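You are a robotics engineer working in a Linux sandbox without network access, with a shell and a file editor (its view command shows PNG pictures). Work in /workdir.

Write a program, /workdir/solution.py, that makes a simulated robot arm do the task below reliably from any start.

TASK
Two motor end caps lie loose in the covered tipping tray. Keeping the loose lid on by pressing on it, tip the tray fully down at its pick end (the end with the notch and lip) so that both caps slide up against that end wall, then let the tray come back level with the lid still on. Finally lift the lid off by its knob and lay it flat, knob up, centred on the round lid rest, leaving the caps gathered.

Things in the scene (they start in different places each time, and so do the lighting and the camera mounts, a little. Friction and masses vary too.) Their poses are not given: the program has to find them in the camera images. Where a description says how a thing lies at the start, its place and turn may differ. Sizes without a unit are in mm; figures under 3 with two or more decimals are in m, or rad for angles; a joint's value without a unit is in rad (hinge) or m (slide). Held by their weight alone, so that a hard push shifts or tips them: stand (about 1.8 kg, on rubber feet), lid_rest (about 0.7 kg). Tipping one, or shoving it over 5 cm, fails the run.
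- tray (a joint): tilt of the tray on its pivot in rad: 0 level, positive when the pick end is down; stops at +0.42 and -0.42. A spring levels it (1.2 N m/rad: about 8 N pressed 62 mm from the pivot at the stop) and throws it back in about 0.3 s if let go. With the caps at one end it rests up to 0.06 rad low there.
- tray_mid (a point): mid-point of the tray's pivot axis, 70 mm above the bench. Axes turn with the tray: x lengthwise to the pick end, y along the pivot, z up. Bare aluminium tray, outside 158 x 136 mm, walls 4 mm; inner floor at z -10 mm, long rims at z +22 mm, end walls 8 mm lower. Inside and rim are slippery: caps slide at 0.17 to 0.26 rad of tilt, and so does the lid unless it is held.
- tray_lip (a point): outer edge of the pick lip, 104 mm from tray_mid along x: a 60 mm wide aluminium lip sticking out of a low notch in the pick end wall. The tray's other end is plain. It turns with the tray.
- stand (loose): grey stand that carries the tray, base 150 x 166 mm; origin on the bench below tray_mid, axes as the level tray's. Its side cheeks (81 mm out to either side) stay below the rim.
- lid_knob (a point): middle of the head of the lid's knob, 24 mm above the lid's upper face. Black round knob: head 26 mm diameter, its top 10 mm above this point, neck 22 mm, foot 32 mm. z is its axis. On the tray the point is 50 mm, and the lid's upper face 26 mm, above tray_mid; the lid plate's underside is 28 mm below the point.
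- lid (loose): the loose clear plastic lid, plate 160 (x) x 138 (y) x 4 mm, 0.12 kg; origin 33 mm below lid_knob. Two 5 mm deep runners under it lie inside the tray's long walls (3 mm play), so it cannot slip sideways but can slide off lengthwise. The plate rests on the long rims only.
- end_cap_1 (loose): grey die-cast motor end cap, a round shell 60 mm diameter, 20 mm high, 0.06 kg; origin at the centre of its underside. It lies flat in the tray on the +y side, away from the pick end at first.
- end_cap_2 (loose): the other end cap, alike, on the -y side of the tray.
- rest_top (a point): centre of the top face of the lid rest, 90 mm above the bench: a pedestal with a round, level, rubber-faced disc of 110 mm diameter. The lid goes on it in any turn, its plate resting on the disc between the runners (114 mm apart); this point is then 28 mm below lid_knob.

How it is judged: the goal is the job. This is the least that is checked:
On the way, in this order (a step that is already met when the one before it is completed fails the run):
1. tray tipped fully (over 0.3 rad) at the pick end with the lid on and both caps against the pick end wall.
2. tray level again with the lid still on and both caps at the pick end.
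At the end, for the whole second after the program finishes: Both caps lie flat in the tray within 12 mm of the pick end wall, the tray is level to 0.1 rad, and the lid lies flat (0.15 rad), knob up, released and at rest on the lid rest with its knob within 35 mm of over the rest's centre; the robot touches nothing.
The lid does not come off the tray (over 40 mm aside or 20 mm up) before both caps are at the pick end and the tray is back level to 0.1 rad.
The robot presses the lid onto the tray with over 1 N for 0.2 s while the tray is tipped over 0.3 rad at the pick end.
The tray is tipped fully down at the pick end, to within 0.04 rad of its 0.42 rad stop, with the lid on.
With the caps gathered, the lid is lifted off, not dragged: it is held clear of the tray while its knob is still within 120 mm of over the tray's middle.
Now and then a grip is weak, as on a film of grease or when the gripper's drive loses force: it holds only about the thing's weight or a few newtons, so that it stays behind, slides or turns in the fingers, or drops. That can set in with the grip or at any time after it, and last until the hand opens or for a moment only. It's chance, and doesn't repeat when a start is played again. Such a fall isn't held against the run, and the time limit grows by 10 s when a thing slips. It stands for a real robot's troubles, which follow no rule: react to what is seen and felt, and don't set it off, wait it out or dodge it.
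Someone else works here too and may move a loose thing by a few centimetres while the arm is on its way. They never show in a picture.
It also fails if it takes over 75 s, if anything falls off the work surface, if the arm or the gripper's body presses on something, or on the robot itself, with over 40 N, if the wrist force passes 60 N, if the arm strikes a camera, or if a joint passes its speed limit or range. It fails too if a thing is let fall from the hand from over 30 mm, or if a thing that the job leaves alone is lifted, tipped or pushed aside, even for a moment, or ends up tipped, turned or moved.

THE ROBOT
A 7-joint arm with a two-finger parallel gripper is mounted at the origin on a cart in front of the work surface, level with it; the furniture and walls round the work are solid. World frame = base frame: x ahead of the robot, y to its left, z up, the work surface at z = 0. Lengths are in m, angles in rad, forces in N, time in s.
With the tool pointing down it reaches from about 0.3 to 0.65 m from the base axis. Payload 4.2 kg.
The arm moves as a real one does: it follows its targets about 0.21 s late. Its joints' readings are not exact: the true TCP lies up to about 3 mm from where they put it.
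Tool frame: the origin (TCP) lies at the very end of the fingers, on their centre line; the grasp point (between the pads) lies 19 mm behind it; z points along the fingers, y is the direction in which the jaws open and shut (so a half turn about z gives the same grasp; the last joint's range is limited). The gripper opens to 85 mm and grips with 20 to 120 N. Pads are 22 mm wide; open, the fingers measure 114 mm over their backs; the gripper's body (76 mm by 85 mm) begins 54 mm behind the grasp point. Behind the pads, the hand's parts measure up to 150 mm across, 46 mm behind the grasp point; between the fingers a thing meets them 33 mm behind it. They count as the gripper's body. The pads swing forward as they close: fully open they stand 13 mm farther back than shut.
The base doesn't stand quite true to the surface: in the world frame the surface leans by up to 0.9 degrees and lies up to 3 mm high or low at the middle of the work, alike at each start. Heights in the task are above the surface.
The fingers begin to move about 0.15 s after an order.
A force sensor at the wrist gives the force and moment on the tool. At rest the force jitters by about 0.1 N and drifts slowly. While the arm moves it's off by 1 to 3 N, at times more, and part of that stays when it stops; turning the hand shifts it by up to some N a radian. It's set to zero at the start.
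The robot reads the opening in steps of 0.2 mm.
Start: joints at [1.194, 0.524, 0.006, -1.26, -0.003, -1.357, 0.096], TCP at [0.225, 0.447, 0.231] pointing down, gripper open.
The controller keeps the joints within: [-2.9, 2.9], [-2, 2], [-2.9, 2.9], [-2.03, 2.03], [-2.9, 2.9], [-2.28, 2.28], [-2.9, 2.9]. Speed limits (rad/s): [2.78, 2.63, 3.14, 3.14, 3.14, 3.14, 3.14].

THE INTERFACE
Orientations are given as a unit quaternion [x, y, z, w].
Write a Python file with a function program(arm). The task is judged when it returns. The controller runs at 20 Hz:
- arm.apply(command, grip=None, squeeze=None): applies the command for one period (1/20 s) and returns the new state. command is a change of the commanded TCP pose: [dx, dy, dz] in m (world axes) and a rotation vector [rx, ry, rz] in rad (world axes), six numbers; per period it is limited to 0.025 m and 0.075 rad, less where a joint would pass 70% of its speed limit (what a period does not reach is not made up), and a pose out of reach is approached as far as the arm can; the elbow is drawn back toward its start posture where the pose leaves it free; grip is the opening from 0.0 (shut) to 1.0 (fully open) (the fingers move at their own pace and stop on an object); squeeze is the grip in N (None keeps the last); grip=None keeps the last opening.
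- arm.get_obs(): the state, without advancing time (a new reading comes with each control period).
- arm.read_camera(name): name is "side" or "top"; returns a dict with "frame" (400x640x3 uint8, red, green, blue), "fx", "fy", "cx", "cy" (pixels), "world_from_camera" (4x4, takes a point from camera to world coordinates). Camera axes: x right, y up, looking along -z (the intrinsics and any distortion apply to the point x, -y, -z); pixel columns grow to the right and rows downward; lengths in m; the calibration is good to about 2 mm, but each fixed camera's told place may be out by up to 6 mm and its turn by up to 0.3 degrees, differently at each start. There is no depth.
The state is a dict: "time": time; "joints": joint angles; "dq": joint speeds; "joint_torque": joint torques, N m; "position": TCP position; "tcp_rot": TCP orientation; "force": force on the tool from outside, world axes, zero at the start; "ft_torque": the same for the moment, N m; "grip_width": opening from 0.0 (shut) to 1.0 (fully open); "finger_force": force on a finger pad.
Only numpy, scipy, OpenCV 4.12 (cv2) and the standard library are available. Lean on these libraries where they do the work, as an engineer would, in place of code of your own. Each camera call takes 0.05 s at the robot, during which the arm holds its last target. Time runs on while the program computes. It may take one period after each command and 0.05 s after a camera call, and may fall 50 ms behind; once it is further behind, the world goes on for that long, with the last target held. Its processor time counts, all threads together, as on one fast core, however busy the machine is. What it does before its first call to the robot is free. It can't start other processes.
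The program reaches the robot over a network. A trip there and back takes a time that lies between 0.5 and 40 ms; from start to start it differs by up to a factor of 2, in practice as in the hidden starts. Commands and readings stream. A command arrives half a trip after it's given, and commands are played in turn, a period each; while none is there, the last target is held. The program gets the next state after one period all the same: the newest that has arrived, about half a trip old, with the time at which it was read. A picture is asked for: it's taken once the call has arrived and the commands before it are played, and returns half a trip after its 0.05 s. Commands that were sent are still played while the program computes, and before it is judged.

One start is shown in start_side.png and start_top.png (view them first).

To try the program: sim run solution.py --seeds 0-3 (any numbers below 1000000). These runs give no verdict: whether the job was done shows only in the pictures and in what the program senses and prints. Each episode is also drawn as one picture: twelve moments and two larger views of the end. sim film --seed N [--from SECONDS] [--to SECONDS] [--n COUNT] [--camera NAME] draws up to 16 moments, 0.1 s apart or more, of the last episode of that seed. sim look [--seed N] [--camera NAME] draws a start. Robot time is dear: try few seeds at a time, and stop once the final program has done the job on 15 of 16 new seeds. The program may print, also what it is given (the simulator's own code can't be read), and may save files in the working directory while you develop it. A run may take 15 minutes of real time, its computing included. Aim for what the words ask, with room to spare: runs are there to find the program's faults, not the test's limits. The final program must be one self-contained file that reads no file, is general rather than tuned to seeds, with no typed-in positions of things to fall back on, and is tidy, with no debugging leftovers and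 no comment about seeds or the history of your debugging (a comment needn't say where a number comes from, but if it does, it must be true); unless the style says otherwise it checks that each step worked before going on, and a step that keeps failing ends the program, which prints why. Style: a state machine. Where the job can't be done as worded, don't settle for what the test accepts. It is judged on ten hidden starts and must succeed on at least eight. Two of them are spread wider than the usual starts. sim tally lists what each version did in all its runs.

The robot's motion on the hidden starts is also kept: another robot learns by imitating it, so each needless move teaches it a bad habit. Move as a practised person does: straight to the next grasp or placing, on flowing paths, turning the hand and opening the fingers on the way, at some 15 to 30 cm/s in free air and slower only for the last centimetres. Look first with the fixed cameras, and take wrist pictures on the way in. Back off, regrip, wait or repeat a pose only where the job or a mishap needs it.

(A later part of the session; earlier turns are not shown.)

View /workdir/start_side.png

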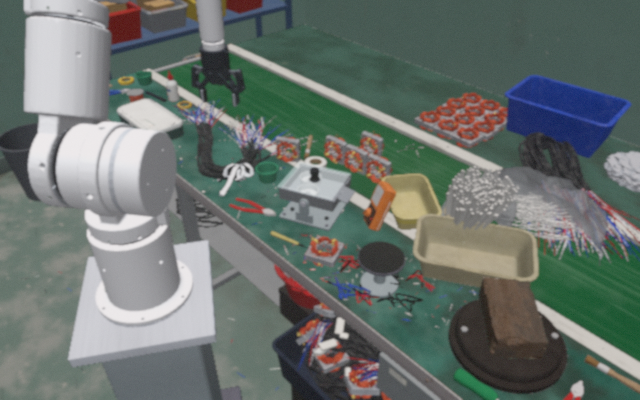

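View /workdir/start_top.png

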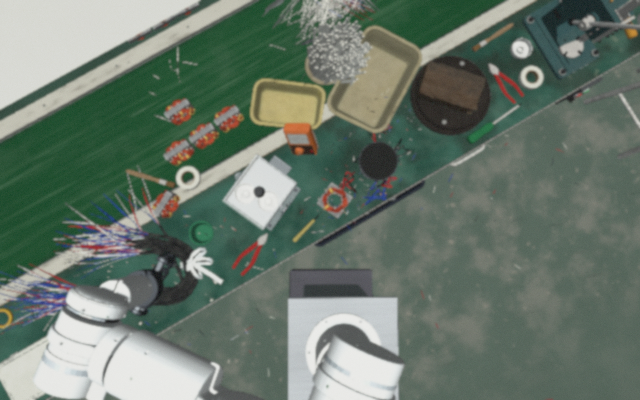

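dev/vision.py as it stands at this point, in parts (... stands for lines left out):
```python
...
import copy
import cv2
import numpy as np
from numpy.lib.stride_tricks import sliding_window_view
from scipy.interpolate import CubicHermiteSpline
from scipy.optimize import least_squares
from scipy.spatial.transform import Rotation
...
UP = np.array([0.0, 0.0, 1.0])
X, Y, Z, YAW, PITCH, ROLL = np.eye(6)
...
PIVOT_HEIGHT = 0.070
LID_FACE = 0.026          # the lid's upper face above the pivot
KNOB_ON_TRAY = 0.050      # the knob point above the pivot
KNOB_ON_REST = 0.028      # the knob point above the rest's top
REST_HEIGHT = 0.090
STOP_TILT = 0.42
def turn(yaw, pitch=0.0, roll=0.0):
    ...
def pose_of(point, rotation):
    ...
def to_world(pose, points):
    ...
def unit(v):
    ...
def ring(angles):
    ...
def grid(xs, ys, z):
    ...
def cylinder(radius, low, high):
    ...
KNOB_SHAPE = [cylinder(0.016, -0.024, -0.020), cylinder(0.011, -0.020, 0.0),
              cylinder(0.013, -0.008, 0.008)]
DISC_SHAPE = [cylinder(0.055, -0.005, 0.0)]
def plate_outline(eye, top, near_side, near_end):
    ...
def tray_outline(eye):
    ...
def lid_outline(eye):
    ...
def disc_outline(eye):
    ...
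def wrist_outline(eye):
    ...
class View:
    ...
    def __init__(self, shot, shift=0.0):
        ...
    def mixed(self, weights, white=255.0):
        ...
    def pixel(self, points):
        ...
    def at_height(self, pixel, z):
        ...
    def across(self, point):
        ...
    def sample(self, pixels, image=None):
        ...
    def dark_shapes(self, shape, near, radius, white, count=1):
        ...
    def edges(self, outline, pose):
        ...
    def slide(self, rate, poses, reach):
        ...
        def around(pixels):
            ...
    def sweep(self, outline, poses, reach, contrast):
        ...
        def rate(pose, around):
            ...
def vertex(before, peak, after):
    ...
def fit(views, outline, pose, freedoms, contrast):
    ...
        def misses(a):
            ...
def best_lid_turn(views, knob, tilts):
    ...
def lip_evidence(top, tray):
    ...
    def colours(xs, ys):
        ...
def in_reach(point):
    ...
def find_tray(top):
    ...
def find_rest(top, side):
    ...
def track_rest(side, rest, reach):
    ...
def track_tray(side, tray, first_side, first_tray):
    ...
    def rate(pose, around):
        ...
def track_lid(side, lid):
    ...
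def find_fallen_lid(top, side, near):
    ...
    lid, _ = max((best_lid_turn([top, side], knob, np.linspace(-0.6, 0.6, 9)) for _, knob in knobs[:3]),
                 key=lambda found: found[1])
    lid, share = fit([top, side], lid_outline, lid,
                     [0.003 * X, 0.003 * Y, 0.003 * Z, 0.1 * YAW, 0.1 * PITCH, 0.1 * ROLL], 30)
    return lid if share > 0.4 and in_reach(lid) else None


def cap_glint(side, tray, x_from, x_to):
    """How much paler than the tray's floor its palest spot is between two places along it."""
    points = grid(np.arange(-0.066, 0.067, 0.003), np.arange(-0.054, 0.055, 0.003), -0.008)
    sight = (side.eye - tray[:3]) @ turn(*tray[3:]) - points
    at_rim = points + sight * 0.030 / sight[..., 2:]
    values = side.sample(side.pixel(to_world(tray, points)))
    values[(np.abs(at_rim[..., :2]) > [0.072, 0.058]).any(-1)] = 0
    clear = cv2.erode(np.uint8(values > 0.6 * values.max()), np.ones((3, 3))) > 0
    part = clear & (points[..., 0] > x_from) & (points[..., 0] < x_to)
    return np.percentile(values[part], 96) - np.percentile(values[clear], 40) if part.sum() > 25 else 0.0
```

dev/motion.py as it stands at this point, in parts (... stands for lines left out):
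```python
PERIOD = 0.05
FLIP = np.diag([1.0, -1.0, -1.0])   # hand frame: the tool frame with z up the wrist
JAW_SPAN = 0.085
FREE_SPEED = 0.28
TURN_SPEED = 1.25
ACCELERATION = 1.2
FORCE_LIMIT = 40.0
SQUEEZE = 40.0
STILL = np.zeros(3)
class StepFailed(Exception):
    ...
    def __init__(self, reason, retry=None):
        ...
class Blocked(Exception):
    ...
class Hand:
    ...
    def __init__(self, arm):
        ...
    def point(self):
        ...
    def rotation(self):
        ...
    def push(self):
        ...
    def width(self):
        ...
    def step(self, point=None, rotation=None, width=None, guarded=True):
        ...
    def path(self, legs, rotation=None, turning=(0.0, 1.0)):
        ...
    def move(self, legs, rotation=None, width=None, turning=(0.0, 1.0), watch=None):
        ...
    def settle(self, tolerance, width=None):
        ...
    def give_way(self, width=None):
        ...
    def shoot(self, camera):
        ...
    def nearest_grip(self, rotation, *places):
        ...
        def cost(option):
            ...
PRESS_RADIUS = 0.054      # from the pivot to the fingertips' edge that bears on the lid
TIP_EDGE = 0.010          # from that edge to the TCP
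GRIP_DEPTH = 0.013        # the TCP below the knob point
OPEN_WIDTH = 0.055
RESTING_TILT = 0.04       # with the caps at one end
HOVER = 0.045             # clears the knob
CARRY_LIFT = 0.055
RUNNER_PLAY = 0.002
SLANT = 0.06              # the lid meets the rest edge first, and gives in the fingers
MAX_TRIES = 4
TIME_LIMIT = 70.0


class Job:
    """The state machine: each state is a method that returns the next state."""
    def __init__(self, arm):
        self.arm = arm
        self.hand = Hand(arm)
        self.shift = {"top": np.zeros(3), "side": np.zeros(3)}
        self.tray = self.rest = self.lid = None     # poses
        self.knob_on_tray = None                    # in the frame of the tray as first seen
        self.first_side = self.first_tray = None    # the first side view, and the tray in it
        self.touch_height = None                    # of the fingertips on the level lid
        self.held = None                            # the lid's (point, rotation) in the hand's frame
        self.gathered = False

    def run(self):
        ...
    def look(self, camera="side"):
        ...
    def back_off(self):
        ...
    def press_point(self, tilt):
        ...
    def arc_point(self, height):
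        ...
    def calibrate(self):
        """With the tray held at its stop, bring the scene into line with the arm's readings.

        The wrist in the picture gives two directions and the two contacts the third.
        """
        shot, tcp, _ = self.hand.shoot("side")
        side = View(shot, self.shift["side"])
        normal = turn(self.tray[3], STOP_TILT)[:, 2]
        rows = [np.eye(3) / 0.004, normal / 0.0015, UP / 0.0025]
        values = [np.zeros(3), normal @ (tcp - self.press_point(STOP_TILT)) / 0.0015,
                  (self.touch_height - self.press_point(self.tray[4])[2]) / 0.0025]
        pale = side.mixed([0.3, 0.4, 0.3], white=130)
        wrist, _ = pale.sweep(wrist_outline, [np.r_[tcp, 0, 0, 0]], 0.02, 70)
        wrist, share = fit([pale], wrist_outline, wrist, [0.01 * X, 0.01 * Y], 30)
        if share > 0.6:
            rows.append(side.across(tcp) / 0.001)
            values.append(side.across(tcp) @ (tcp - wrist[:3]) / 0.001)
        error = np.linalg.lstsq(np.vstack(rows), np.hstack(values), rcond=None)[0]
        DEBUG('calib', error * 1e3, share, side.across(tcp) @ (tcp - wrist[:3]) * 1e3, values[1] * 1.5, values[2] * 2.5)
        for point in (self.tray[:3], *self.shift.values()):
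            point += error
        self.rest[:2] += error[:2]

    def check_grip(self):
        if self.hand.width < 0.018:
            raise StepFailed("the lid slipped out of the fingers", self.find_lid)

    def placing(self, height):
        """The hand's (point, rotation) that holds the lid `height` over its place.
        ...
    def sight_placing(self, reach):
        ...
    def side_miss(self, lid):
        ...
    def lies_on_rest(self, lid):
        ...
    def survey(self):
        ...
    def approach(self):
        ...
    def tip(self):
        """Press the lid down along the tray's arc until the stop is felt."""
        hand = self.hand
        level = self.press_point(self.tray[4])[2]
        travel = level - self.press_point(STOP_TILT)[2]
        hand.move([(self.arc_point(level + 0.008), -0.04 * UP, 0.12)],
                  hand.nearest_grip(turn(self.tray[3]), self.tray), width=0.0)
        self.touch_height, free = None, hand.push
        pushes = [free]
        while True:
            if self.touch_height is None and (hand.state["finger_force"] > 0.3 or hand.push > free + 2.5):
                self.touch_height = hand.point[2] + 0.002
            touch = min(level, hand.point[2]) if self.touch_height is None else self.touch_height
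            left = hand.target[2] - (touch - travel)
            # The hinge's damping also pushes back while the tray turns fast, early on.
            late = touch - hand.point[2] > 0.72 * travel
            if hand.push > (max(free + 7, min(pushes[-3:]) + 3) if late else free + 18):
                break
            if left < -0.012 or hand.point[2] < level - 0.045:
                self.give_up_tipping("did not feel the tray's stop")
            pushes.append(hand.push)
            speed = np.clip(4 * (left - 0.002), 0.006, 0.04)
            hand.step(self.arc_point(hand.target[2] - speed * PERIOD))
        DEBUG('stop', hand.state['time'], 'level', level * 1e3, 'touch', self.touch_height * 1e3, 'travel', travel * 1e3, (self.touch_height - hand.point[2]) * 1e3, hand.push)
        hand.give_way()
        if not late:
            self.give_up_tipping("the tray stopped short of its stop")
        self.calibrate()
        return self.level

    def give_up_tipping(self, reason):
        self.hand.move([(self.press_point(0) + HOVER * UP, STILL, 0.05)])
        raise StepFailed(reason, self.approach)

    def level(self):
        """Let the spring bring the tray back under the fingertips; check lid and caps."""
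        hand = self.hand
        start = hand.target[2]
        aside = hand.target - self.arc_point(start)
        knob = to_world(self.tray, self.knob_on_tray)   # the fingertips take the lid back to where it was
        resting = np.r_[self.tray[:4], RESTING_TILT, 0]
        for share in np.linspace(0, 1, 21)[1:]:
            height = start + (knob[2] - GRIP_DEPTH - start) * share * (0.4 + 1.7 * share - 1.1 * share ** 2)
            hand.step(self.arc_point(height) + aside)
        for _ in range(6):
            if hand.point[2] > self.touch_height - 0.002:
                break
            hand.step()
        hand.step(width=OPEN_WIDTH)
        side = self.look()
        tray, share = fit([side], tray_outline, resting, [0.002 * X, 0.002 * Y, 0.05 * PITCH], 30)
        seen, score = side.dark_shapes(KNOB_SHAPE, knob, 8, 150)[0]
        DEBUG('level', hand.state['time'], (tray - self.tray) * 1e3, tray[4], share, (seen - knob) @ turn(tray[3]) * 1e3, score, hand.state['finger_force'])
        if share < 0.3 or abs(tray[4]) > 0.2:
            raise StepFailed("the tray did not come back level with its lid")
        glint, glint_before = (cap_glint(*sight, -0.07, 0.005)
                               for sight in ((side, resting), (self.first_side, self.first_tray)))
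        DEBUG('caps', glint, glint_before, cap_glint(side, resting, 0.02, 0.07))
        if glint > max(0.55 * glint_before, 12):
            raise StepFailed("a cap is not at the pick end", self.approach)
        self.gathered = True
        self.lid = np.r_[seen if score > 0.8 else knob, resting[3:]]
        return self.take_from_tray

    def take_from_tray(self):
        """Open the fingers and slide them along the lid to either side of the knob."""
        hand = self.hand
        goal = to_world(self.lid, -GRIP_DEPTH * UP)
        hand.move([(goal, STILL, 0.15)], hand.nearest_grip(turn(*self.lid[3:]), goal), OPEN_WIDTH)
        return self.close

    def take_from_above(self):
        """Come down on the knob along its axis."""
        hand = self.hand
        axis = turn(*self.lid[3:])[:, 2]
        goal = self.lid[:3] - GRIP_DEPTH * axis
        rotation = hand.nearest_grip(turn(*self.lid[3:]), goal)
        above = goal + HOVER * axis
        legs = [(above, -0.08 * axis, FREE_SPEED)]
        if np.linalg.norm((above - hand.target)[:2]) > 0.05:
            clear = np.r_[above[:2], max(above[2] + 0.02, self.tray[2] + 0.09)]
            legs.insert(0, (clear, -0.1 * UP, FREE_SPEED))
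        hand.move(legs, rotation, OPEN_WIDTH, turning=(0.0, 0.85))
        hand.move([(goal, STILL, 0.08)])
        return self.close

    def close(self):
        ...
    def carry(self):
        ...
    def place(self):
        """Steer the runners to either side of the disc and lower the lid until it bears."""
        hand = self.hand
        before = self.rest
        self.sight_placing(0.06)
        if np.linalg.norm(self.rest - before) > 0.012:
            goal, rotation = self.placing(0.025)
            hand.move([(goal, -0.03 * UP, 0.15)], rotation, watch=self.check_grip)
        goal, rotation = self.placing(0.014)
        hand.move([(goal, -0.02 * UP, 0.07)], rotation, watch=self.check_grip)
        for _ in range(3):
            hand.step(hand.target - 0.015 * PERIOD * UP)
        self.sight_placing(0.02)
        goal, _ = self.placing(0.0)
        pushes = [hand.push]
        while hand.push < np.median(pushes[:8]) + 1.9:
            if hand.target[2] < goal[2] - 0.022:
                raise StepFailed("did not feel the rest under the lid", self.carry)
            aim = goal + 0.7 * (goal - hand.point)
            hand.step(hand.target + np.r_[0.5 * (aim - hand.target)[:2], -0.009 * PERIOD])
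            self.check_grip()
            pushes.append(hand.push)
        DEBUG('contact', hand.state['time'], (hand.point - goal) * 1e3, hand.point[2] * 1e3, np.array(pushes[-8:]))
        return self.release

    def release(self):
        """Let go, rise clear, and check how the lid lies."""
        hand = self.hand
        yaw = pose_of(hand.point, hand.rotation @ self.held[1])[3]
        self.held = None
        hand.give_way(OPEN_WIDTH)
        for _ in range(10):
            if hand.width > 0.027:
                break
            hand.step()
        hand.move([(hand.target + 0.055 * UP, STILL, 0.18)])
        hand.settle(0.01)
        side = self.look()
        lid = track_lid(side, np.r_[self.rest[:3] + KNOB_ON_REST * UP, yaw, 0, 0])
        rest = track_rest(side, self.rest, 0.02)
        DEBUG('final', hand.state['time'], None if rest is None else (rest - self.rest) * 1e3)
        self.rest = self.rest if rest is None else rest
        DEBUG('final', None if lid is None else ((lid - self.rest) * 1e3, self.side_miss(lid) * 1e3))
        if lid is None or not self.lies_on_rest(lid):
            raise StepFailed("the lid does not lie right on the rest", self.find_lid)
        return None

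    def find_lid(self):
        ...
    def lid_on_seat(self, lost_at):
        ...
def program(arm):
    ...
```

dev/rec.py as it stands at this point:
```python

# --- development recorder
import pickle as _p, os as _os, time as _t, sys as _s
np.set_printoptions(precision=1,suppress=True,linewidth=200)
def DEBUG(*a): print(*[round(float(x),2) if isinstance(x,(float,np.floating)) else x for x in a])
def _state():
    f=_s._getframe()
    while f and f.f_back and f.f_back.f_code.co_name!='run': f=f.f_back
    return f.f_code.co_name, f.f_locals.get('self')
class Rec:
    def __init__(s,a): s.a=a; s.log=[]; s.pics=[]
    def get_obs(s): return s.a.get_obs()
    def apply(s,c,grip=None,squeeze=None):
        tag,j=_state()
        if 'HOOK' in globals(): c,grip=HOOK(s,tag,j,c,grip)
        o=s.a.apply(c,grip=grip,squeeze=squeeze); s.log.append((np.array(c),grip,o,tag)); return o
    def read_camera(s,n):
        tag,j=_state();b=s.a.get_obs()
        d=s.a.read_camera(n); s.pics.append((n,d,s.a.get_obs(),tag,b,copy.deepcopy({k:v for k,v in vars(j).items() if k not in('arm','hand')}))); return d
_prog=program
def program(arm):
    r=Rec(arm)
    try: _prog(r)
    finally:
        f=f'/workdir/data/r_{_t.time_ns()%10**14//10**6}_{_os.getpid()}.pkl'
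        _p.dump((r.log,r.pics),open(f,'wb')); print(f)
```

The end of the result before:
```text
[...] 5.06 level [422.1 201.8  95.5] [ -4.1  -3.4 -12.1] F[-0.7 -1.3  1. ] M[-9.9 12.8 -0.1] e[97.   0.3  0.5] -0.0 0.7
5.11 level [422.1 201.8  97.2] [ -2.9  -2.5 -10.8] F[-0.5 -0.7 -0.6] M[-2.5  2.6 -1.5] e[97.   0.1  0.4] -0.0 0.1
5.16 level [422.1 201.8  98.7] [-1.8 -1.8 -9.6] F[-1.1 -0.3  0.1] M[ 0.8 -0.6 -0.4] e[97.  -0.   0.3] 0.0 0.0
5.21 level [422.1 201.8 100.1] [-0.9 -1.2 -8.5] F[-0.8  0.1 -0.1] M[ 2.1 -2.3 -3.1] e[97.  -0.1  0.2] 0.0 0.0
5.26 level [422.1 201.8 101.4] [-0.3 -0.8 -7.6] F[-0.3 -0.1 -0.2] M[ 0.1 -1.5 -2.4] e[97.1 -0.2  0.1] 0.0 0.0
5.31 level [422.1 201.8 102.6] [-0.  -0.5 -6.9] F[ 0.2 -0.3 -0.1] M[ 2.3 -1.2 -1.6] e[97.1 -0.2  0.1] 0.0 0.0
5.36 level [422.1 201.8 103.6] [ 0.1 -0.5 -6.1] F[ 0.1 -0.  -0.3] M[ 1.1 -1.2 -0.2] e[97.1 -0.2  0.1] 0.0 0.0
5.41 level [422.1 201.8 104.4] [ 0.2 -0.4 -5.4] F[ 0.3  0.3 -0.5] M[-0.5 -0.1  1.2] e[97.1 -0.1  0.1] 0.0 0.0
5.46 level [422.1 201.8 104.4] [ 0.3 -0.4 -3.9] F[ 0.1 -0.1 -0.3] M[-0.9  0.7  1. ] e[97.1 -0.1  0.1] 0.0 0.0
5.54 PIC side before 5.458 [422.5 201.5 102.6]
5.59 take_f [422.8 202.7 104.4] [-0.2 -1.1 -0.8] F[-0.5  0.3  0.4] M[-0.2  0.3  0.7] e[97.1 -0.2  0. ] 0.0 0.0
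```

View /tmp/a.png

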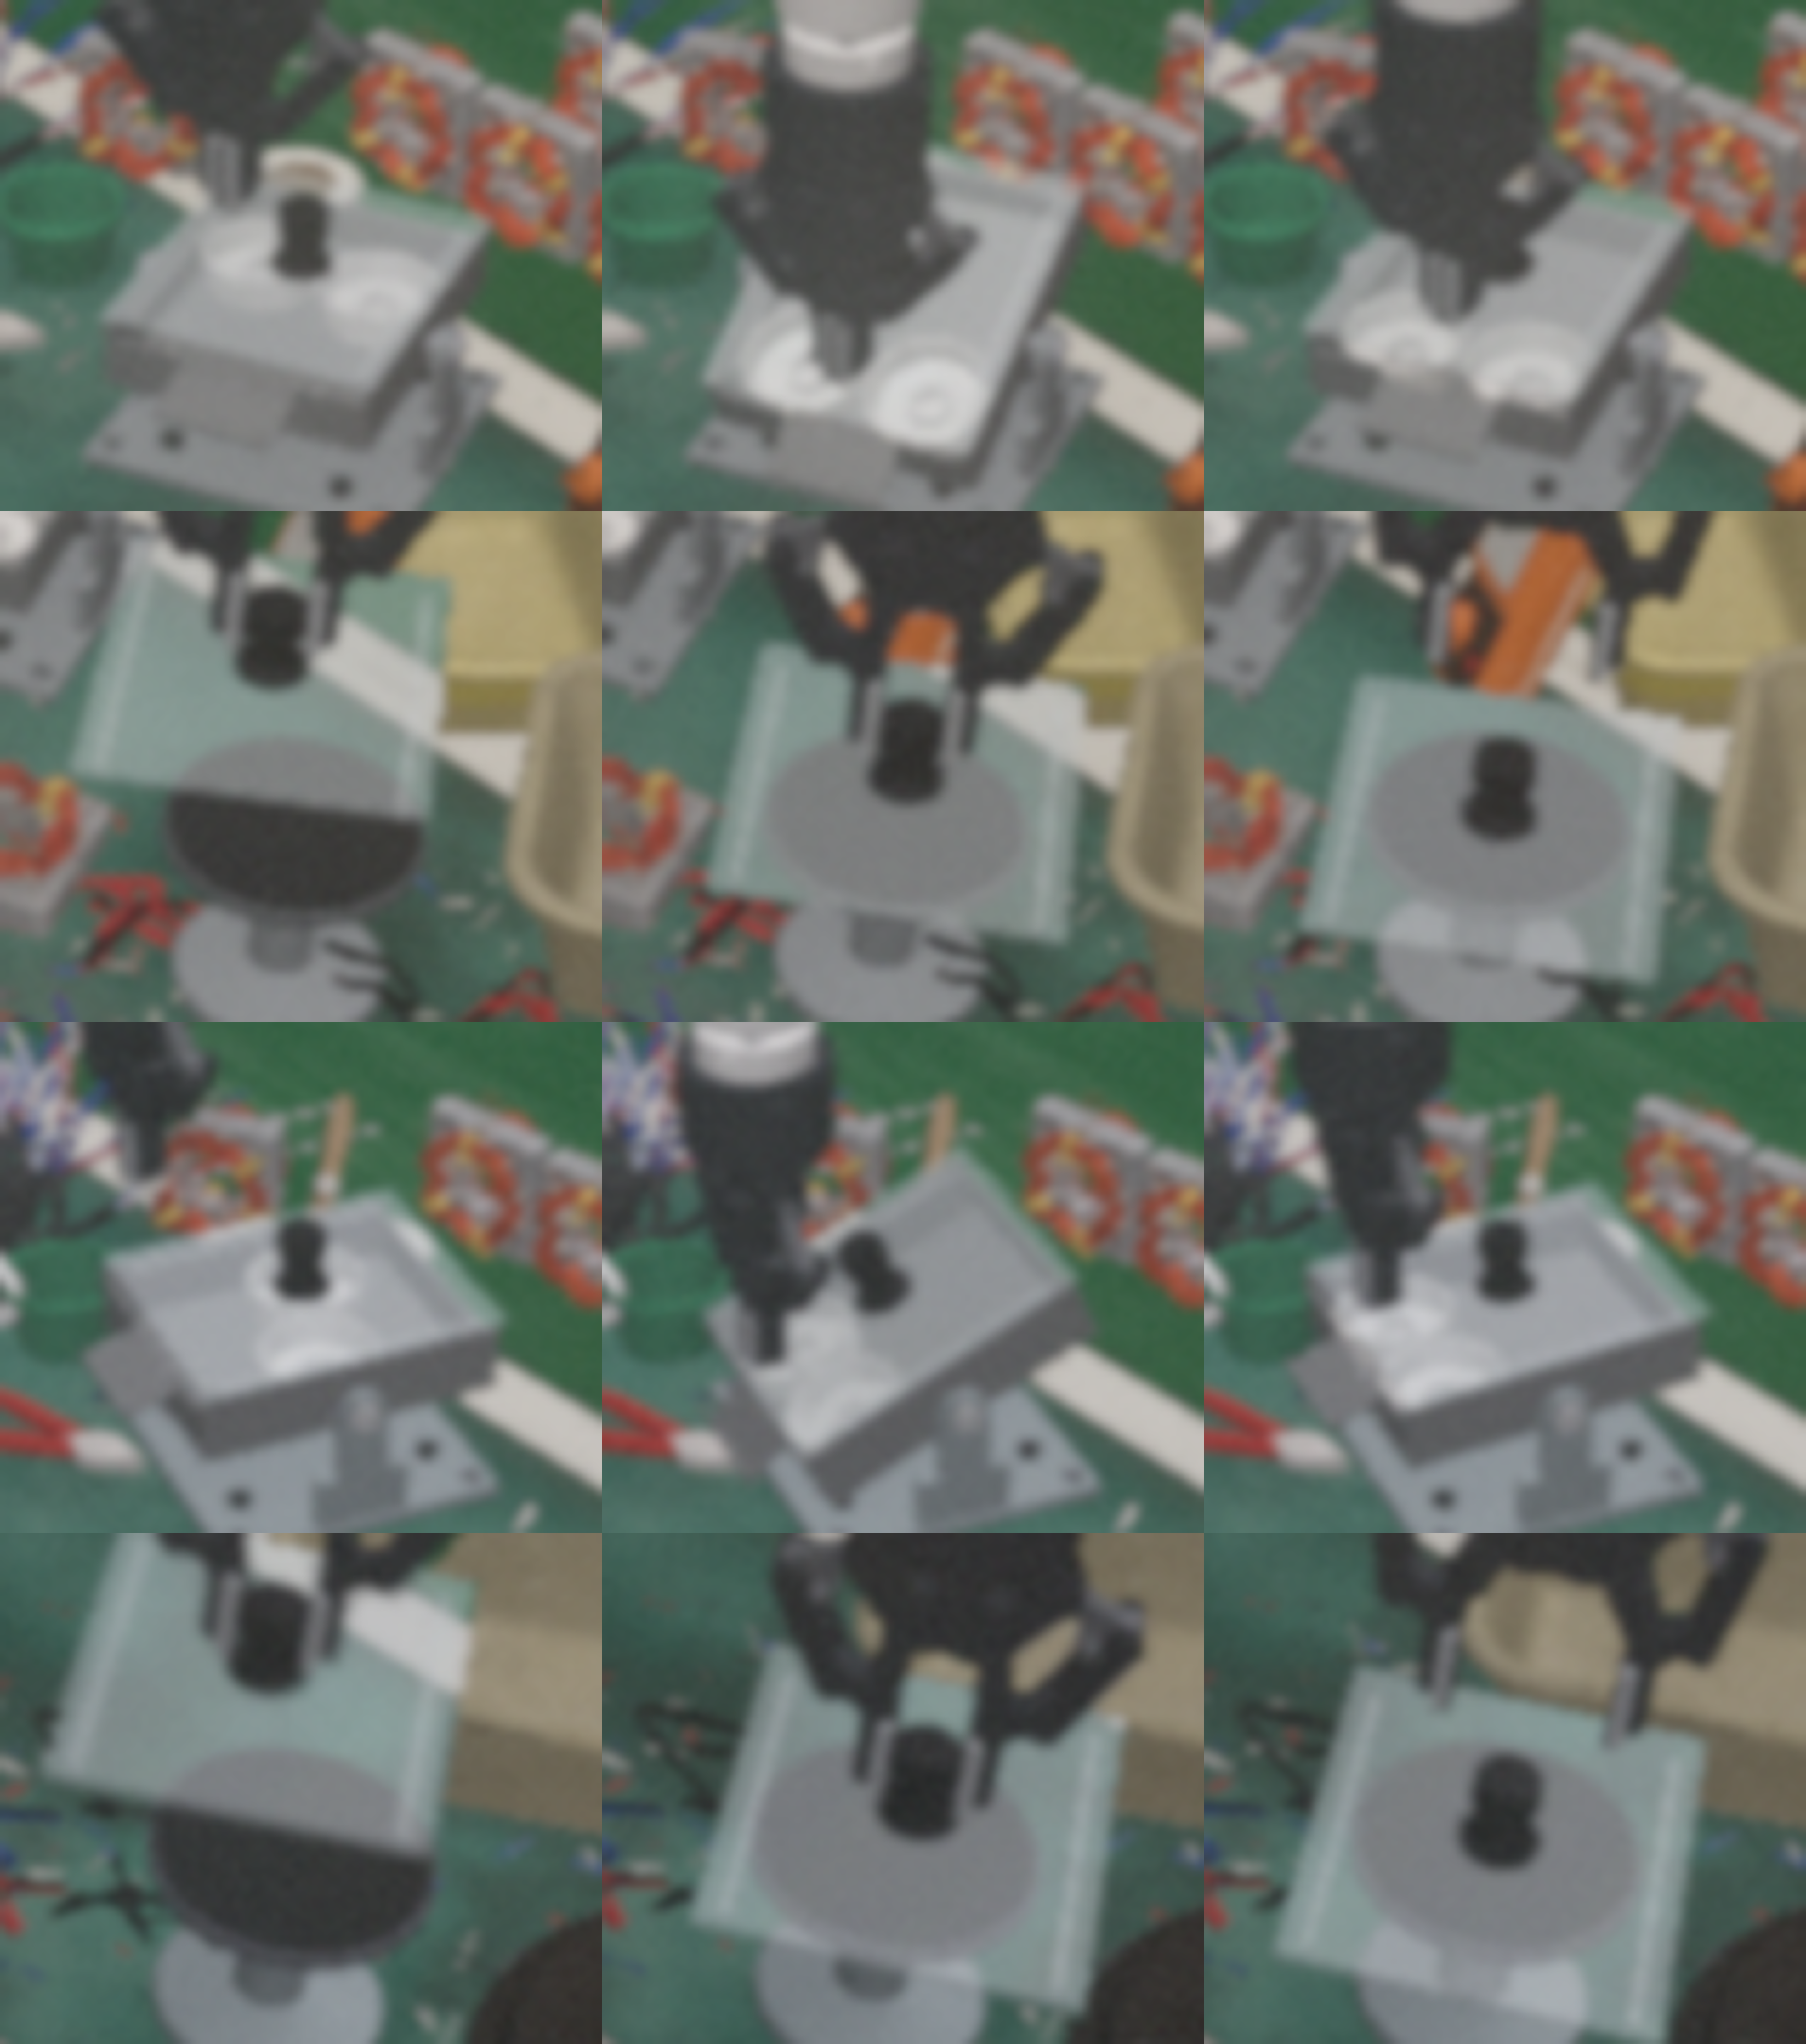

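```bash
cd /workdir; cat > dev/t14.py <<'E'
import sys;sys.path.insert(0,'dev')
from vision import *
import pickle,glob
np.set_printoptions(precision=1,suppress=True,linewidth=220)
for f in sorted(glob.glob('data/old/r_208*'))+sorted(glob.glob('data/r_*')):
    log,pics=pickle.load(open(f,'rb'))
    on=[o for c,g,o,t in log if t in('tip','level') and o['finger_force']>.3]
    p=[p for p in pics if p[3]=='level'][0];J=p[5];R=turn(J['tray'][3]);v=View(p[1],J['shift']['side'])
    J0=[p for p in pics if p[3]=='approach'][0][5]
    k=to_world(np.r_[J['tray'][:4],-.02,0],J['knob_on_tray']);s,sc=v.dark_shapes(KNOB_SHAPE,k,8,150)[0]
    print(f[-9:-4],'yaw',round(J['tray'][3],1),'pred',((on[-1]['position']-on[0]['position'])@R)*1e3,'seen',((s-k)@R)[:2]*1e3,round(sc,2), 'x along path',np.array([((o['position']-J0['tray'][:3])@R)[0] for o in on[::4]+on[-1:]])*1e3)
E
python3 dev/t14.py
```

```text
_2227 yaw 2.4 pred [  2.2   3.  -10.6] seen [-0.1  2.8] 0.82 x along path [65.6 68.6 70.1 70.6 70.5 70.5 70.5 70.5 69.7 67.9 67.9]
_2229 yaw 4.9 pred [  2.1  -2.8 -12.7] seen [-6.6  2.4] 0.4 x along path [67.2 68.9 70.3 71.  71.3 71.8 72.4 72.5 72.6 72.7 72.8 73.4 72.4 69.4 69.4]
_2237 yaw 1.8 pred [  2.    4.6 -10.6] seen [1.  3.3] 0.75 x along path [65.  68.4 69.8 70.3 70.5 70.5 70.6 70.6 70.6 70.5 69.9 68.5 66.9]
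_2236 yaw 5.5 pred [-1.  -3.2 -9.5] seen [-2.7 -2.8] 0.91 x along path [66.1 68.3 69.7 70.6 70.6 70.6 70.6 70.5 70.7 70.2 69.1 66.9 65.1]
_2437 yaw 2.4 pred [  2.3   3.  -10.7] seen [-0.9  2.8] 0.82 x along path [65.6 68.6 70.1 70.5 70.5 70.5 70.5 70.5 70.  68.4 67.9]
_2438 yaw 4.6 pred [  6.   -1.2 -13. ] seen [-11.6   4.7] 0.46 x along path [64.3 66.9 68.3 68.8 68.9 69.  69.2 69.4 69.8 70.7 71.8 70.2 70.2]
_2436 yaw 5.5 pred [-1.  -3.1 -8.5] seen [-2. -3.] 0.91 x along path [66.1 68.3 69.7 70.6 70.6 70.6 70.6 70.6 70.8 70.3 69.2 66.9 65.1]
_2442 yaw 1.7 pred [  2.4   4.6 -14.7] seen [-2.9  5.1] 0.79 x along path [64.  67.9 69.5 70.  70.2 70.2 70.2 70.2 70.3 70.3 70.3 70.3 70.3 69.1 67.8 66.4]
_2469 yaw 4.1 pred [  4.3  -1.6 -11.6] seen [ 5.8 -5.1] 0.45 x along path [64.5 67.4 69.2 69.8 69.9 70.  70.1 70.1 70.1 72.3 71.5 68.8]
_2472 yaw 3.4 pred [ 1.9  1.1 -9.2] seen [1.3 1.6] 0.88 x along path [65.7 68.4 69.8 70.2 70.3 70.3 70.3 70.4 70.4 70.1 71.5 71.5 67.6]
```

```bash
cd /workdir; python3 - <<'E'
s=open('dev/vision.py').read()
def rep(a,b,new):
    global s
    i=s.index(a);j=s.index(b,i) if b else len(s);s=s[:i]+new+s[j:]
rep("def cap_glint",None,'''def cap_glint(side, tray):
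    """How much the tray's far half outshines its floor: large if a pale cap lies there."""
    points = grid(np.arange(-0.066, 0.067, 0.003), np.arange(-0.054, 0.055, 0.003), -0.008)
    sight = (side.eye - tray[:3]) @ turn(*tray[3:]) - points
    at_cap_top, at_rim = (points + sight * rise / sight[..., 2:] for rise in (0.018, 0.030))
    values = side.sample(side.pixel(to_world(tray, points)))
    values[(np.abs(at_rim[..., :2]) > [0.072, 0.058]).any(-1)] = 0
    clear = cv2.erode(np.uint8(values > 0.6 * values.max()), np.ones((3, 3))) > 0
    far = clear & (np.maximum(points[..., 0], at_cap_top[..., 0]) < 0.005)
    return np.percentile(values[far], 96) - np.percentile(values[clear], 40) if far.sum() > 25 else 0.0
''')
open('dev/vision.py','w').write(s)

s=open('dev/motion.py').read()
s=s.replace("SLANT = 0.06 ","SLANT = 0.11 ")
s=s.replace("        self.touch_height = None                    # of the fingertips on the level lid\n","        self.touch = None                           # the TCP where the fingertips met the lid\n")
s=s.replace("(self.touch_height - self.press_point(self.tray[4])[2])","(self.touch[2] - self.press_point(self.tray[4])[2])")
rep("        self.touch_height, free = None","            left = hand.target",'''        self.touch, free = None, hand.push
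        pushes = [free]
        while True:
            if self.touch is None and (hand.state["finger_force"] > 0.3 or hand.push > free + 2.5):
                self.touch = hand.point + 0.002 * UP
            touch = min(level, hand.point[2]) if self.touch is None else self.touch[2]
''')
s=s.replace("self.touch_height * 1e3","touch * 1e3").replace("(self.touch_height - hand.point[2]) * 1e3","(touch - hand.point[2]) * 1e3").replace("(left - 0.002)","(left - 0.003)")
s=s.replace('''        hand.give_way()
        if not late:''','''        hand.give_way()
        if not late:''')
s=s.replace('''        for point in (self.tray[:3], *self.shift.values()):
''','''        self.arc_offset = error
        for point in (self.tray[:3], *self.shift.values()):
''') if False else s
rep("    def level(self):","    def take_from_above",'''    def level(self):
        """Rise no faster than the spring brings the tray back; then check lid and caps."""
        hand = self.hand
        aside = hand.target - self.arc_point(hand.target[2])
        for _ in range(50):
            if hand.point[2] > self.touch[2] - 0.008:
                break
            speed = np.clip(3 * (self.touch[2] - 0.002 - hand.target[2]), 0.010, 0.04)
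            hand.step(self.arc_point(hand.target[2] + speed * PERIOD) + aside)
        # The lid has gone with the fingertips, wherever they strayed from the arc.
        stray = hand.point - self.arc_point(hand.point[2]) - (self.touch - self.arc_point(self.touch[2]))
        self.lid = np.r_[to_world(self.tray, self.knob_on_tray) + stray, self.tray[3], RESTING_TILT, 0]
        inward = -turn(self.tray[3])[:, 0]
        lifted = np.r_[hand.target[:2], self.lid[2] - GRIP_DEPTH] + 0.012 * inward
        hand.move([(lifted, 0.05 * inward, 0.06)], width=OPEN_WIDTH)
        side = self.look()
        resting = np.r_[self.tray[:4], RESTING_TILT, 0]
        tray, share = fit([side], tray_outline, resting, [0.002 * X, 0.002 * Y, 0.05 * PITCH], 30)
        glint, glint_before = cap_glint(side, resting), cap_glint(self.first_side, self.first_tray)
        DEBUG('level', hand.state['time'], tray[4], share, 'stray', stray @ turn(tray[3]) * 1e3, 'caps', glint, glint_before, hand.point[2] * 1e3)
        if share < 0.3 or abs(tray[4]) > 0.2:
            raise StepFailed("the tray did not come back level with its lid")
        if glint > max(0.6 * glint_before, 14):
            self.give_up_tipping("a cap is not at the pick end")
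        self.gathered = True
        self.knob_seen = self.sight_knob(side)
        return self.take_from_tray

    def take_from_tray(self):
        """Slide the open fingers along the lid to either side of the knob."""
        hand = self.hand
        rotation = hand.nearest_grip(turn(*self.lid[3:]), self.lid)
        hand.move([(self.lid[:3] - GRIP_DEPTH * UP, STILL, 0.15)], rotation)
        if not self.knob_seen and self.sight_knob(self.look()):
            hand.move([(self.lid[:3] - GRIP_DEPTH * UP, STILL, 0.1)])
        return self.close

''')
s=s.replace('''    def check_grip(self):''','''    def sight_knob(self, side):
        """Correct the lid's place by its knob, unless the hand hides it."""
        knob, score = side.dark_shapes(KNOB_SHAPE, self.lid[:3], 6, 150)[0]
        DEBUG('knob', (knob - self.lid[:3]) @ turn(self.lid[3]) * 1e3, score)
        if score > 0.75:
            self.lid[:3] = knob
        return score > 0.75

    def check_grip(self):''')
s=s.replace("self.gathered = False","self.gathered = self.knob_seen = False")
rep("        goal, rotation = self.placing(0.014)","        DEBUG('contact'",'''        goal, rotation = self.placing(0.019)
        hand.move([(goal, -0.02 * UP, 0.07)], rotation, watch=self.check_grip)
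        for _ in range(3):
            hand.step(hand.target - 0.012 * PERIOD * UP)
        self.sight_placing(0.02)
        # Only the sideways miss is steered out now: a larger move would shake the hand's height.
        goal, _ = self.placing(0.0)
        sideways = self.first_side.across(goal)[0]
        pushes = [hand.push]
        while hand.push < np.median(pushes[:8]) + 1.8:
            if hand.target[2] < goal[2] - 0.022:
                raise StepFailed("did not feel the rest under the lid", self.carry)
            steer = np.clip(0.4 * (goal - hand.target) @ sideways, -0.0006, 0.0006)
            hand.step(hand.target + steer * sideways - 0.009 * PERIOD * UP)
            self.check_grip()
            pushes.append(hand.push)
''')
s=s.replace('''        hand.give_way(OPEN_WIDTH)
        for _ in range(10):''','''        hand.give_way(OPEN_WIDTH)
        for _ in range(10):''').replace('''                break
            hand.step()
        hand.move([(hand.target + 0.055''','''                break
            hand.step(guarded=False)
        hand.move([(hand.target + 0.055''')
open('dev/motion.py','w').write(s)
E
sed -i "s/not in('arm','hand')/not in('arm','hand','first_side')/" dev/rec.py; mv data/r_* data/old; cat dev/vision.py dev/motion.py dev/rec.py > dev/x.py; sim run dev/x.py --seeds 10-15 | grep -v -e drawn -e track -e printed
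```

```text
seed 10: ran (13.07 s)
  peaks (forces smoothed over 0.04 s; joint_speed as a share of its limit): {'wrist_N': 26.66, 'joint_speed': 0.2}
    survey [ 458.   254.4   70.  4114.1  -20.     0. ] 0.95 [535.9 -55.2  90.    0.    0.    0. ] [ 1.8  0.4 50. ]
    approach 1.93 [-0.  0. -0.  0.  0.  0.]
    stop 4.42 level 97.07 touch 97.05 travel 25.35 25.94 16.89
    calib [ 0.5 -5.8 -2.6] 1.0 [ 1.7 -6. ] -0.66 -0.02
    level 5.69 0.07 0.59 stray [-1.1 -0.1  0. ] caps 1.56 30.59 100.97
    knob [6.8 0.6 0. ] 0.55
    knob [ 6.  -0.3  0. ] 0.77
    close 6.87 24.14 39.21 [-0.3 -0.1 -0.8]
    sight 8.55 [-0.6 -2. ] [ 1.4 -3.  -0.   4.9 -3.3  0. ]
    sight 9.03 [-0.3 -1.1] [  0.7  -1.9  -0.   -6.  -23.2   0. ]
    contact 10.78 [0.9 1.9 4.1] 109.16 [-1.1 -1.2 -1.3 -1.4 -1.2 -1.  -0.3  0.5]
    final 11.76 [-0.3  0.8 -0.   0.   0.   0. ]
    final (array([   1.4,    0.5,   28. , 1193. ,    7.7,    0. ]), np.float64(1.0642500707496845))
    Done: the tray was tipped to its stop and the lid lies on its rest.
    /workdir/data/r_21207517_2634.pkl
seed 11: ran (13.63 s)
  peaks (forces smoothed over 0.04 s; joint_speed as a share of its limit): {'wrist_N': 27.36, 'joint_speed': 0.33}
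    survey [ 424.8  292.9   70.  3363.3  -20.     0. ] 0.79 [ 584.7 -212.1   90.     0.     0.     0. ] [ 0.8  1.4 50. ]
    approach 1.43 [ 0.  0. -0.  0.  0.  0.]
    stop 4.17 level 97.07 touch 94.65 travel 25.35 27.41 13.85
    calib [ 2.7 -3.7 -3.5] 1.0 [ 3.4 -5.2] -4.16 -2.42
    level 5.49 0.06 0.73 stray [-2.9  0.7  0. ] caps 1.77 27.08 100.63
    knob [3.6 1.  0. ] 0.87
    close 6.64 24.14 38.63 [-1.8  4.4 11.4]
    sight 9.12 [-1.  -2.2] [  2.    2.    0.    8.3 -15.6   0. ]
    sight 9.6 [-0.6 -1.3] [ 3.9 -2.6  0.  -8.2  1.7  0. ]
    contact 11.35 [-0.1 -1.6  5.5] 110.61 [-1.  -0.8 -1.1 -1.1 -1.  -0.5  0.5  1.9]
    final 12.32 [0.3 1.3 0.  0.  0.  0. ]
    final (array([  -0.5,   -1.8,   28. , 1059.9,   12.3,    0. ]), np.float64(0.4161783667583676))
    Done: the tray was tipped to its stop and the lid lies on its rest.
    /workdir/data/r_21209696_2639.pkl
seed 12: ran (13.34 s)
  peaks (forces smoothed over 0.04 s; joint_speed as a share of its limit): {'wrist_N': 26.75, 'joint_speed': 0.42}
    survey [ 465.9  245.3   70.  3575.2  -20.     0. ] 0.91 [500.5 -81.2  90.    0.    0.    0. ] [ 2.7  1.4 50. ]
    approach 1.82 [-0.  0. -0.  0.  0.  0.]
    stop 4.53 level 97.07 touch 95.04 travel 25.35 27.27 14.26
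    calib [ 1.  -4.7 -4.1] 1.0 [ 1.8 -6.5] -3.68 -2.03
    level 5.79 0.05 0.68 stray [-2.3 -0.   0. ] caps 1.29 32.68 99.22
    knob [ 2.4 -3.3  0. ] 0.62
    knob [0.1 1.4 0. ] 0.59
    close 6.92 24.14 38.31 [-3.2  2.3 16.7]
    sight 8.61 [-1.6 -4.3] [-0.  -3.1  0.   7.4 -9.7  0. ]
    sight 9.09 [ 0.8 -0.6] [ 0.6 -2.2  0.  -1.8 -7.9  0. ]
    contact 11.04 [0.6 1.5 2.2] 107.27 [-0.8 -1.  -1.1 -0.7 -0.2  0.1  0.8  0.9]
    final 12.03 [0.  0.3 0.  0.  0.  0. ]
    final (array([  -0.3,   -0. ,   28. , 1253.1,   18.6,    0. ]), np.float64(0.28186756277906394))
    Done: the tray was tipped to its stop and the lid lies on its rest.
    /workdir/data/r_21210079_2636.pkl
seed 13: ran (13.55 s)
  peaks (forces smoothed over 0.04 s; joint_speed as a share of its limit): {'wrist_N': 19.55, 'joint_speed': 0.31}; upsets: ['lid_rest was moved 32 mm at 8.4 s']
    survey [ 485.3  290.3   70.  4805.5  -20.     0. ] 0.87 [ 565.7 -225.9   90.     0.     0.     0. ] [ 1.3 -1.2 50. ]
    approach 2.08 [ 0.  0. -0.  0.  0.  0.]
    stop 4.22 level 97.07 touch 95.0 travel 25.35 23.33 15.79
    calib [-4.  -6.8 -3. ] 0.91 [-2.6 -7.5] 0.31 -2.07
    level 5.53 0.07 0.68 stray [-2.6 -1.7  0. ] caps 0.55 23.57 100.35
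    knob [ 4.1 -0.2  0. ] 0.54
    knob [1.3 0.2 0. ] 0.71
    close 6.66 24.14 38.92 [-0.6 -0.2  4.6]
    sight 9.13 [-18.5 -29.2] [ 1.  -1.8  0.   2.8 -3.6  0. ]
    sight 9.81 [0.1 0.5] [ 0.3 -2.  -0.  -0.2  4.2  0. ]
    contact 11.26 [-0.2 -0.7  6.8] 111.89 [-1.3 -1.2 -1.3 -1.  -1.3 -1.3 -0.5  0.9]
    final 12.24 [0.3 0.3 0.  0.  0.  0. ]
    final (array([   0.8,    1.7,   28. , 1128. ,   14.8,    0. ]), np.float64(0.045117010850316545))
    Done: the tray was tipped to its stop and the lid lies on its rest.
    /workdir/data/r_21210392_2638.pkl
seed 14: ran (13.37 s)
  peaks (forces smoothed over 0.04 s; joint_speed as a share of its limit): {'wrist_N': 19.09, 'joint_speed': 0.5}
    survey [ 457.4  274.    70.  2243.5  -20.     0. ] 0.96 [ 582.5 -205.6   90.     0.     0.     0. ] [ 0.9  0.4 50. ]
    approach 1.62 [ 0. -0. -0.  0.  0.  0.]
    stop 4.37 level 97.07 touch 94.93 travel 25.35 28.69 9.93
    calib [ 1.9 -4.4 -3.4] 0.97 [ 2.7 -5.5] -5.15 -2.14
    level 5.67 0.06 0.86 stray [-0.9  0.5  0. ] caps 2.49 34.76 100.12
    knob [ 3.3 -0.2  0. ] 0.9
    close 6.82 24.14 38.99 [-1.   0.2  2.9]
    sight 9.2 [-1.  -2.1] [  1.2   4.8   0.  -12.   49.9   0. ]
    sight 9.68 [-0.4 -0.8] [ 1.3  3.4  0.   7.1 12.   0. ]
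    contact 11.08 [-0.  -0.2  7. ] 111.87 [-1.9 -1.7 -1.7 -1.5 -1.2 -1.1 -0.7  0. ]
    final 12.06 [0.5 0.6 0.  0.  0.  0. ]
    final (array([   1.3,    0.2,   28. , 1107.5,   22.7,    0. ]), np.float64(1.0599766831657402))
    Done: the tray was tipped to its stop and the lid lies on its rest.
    /workdir/data/r_21229596_2667.pkl
seed 15: ran (12.97 s)
  peaks (forces smoothed over 0.04 s; joint_speed as a share of its limit): {'wrist_N': 26.95, 'joint_speed': 0.39}
    survey [ 471.4  275.5   70.  3469.3  -20.     0. ] 0.86 [ 529.  -137.1   90.     0.     0.     0. ] [ 2.5  0.7 50. ]
    approach 1.68 [-0.  0. -0.  0.  0.  0.]
    stop 4.08 level 97.07 touch 94.59 travel 25.35 25.26 12.22
    calib [-1.9 -3.8 -3.7] 1.0 [-1.5 -5.8] -2.3 -2.49
    level 5.28 0.05 0.73 stray [-2.5  1.1  0. ] caps 2.44 26.85 99.22
    knob [ 3.  -2.9  0. ] 0.67
    knob [-1.5 -3.3  0. ] 0.53
    close 6.37 24.14 38.54 [-2.3  1.6 12.3]
    sight 8.4 [-1.1 -3.4] [ -0.8   4.2  -0.   -3.7 -14.4   0. ]
    sight 8.88 [-0.2 -1.1] [-0.9  1.6  0.   6.2 -5.5  0. ]
    contact 10.68 [-0.2 -1.   3.5] 108.67 [-0.8 -0.8 -0.6 -0.2  0.2  0.7  0.8  1.1]
    final 11.67 [-0.1  0.9  0.   0.   0.   0. ]
    final (array([  -0.5,   -3.1,   28. , 1213. ,   16.4,    0. ]), np.float64(0.6080664791691075))
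    Done: the tray was tipped to its stop and the lid lies on its rest.
    /workdir/data/r_21231669_2675.pkl
6 run
```

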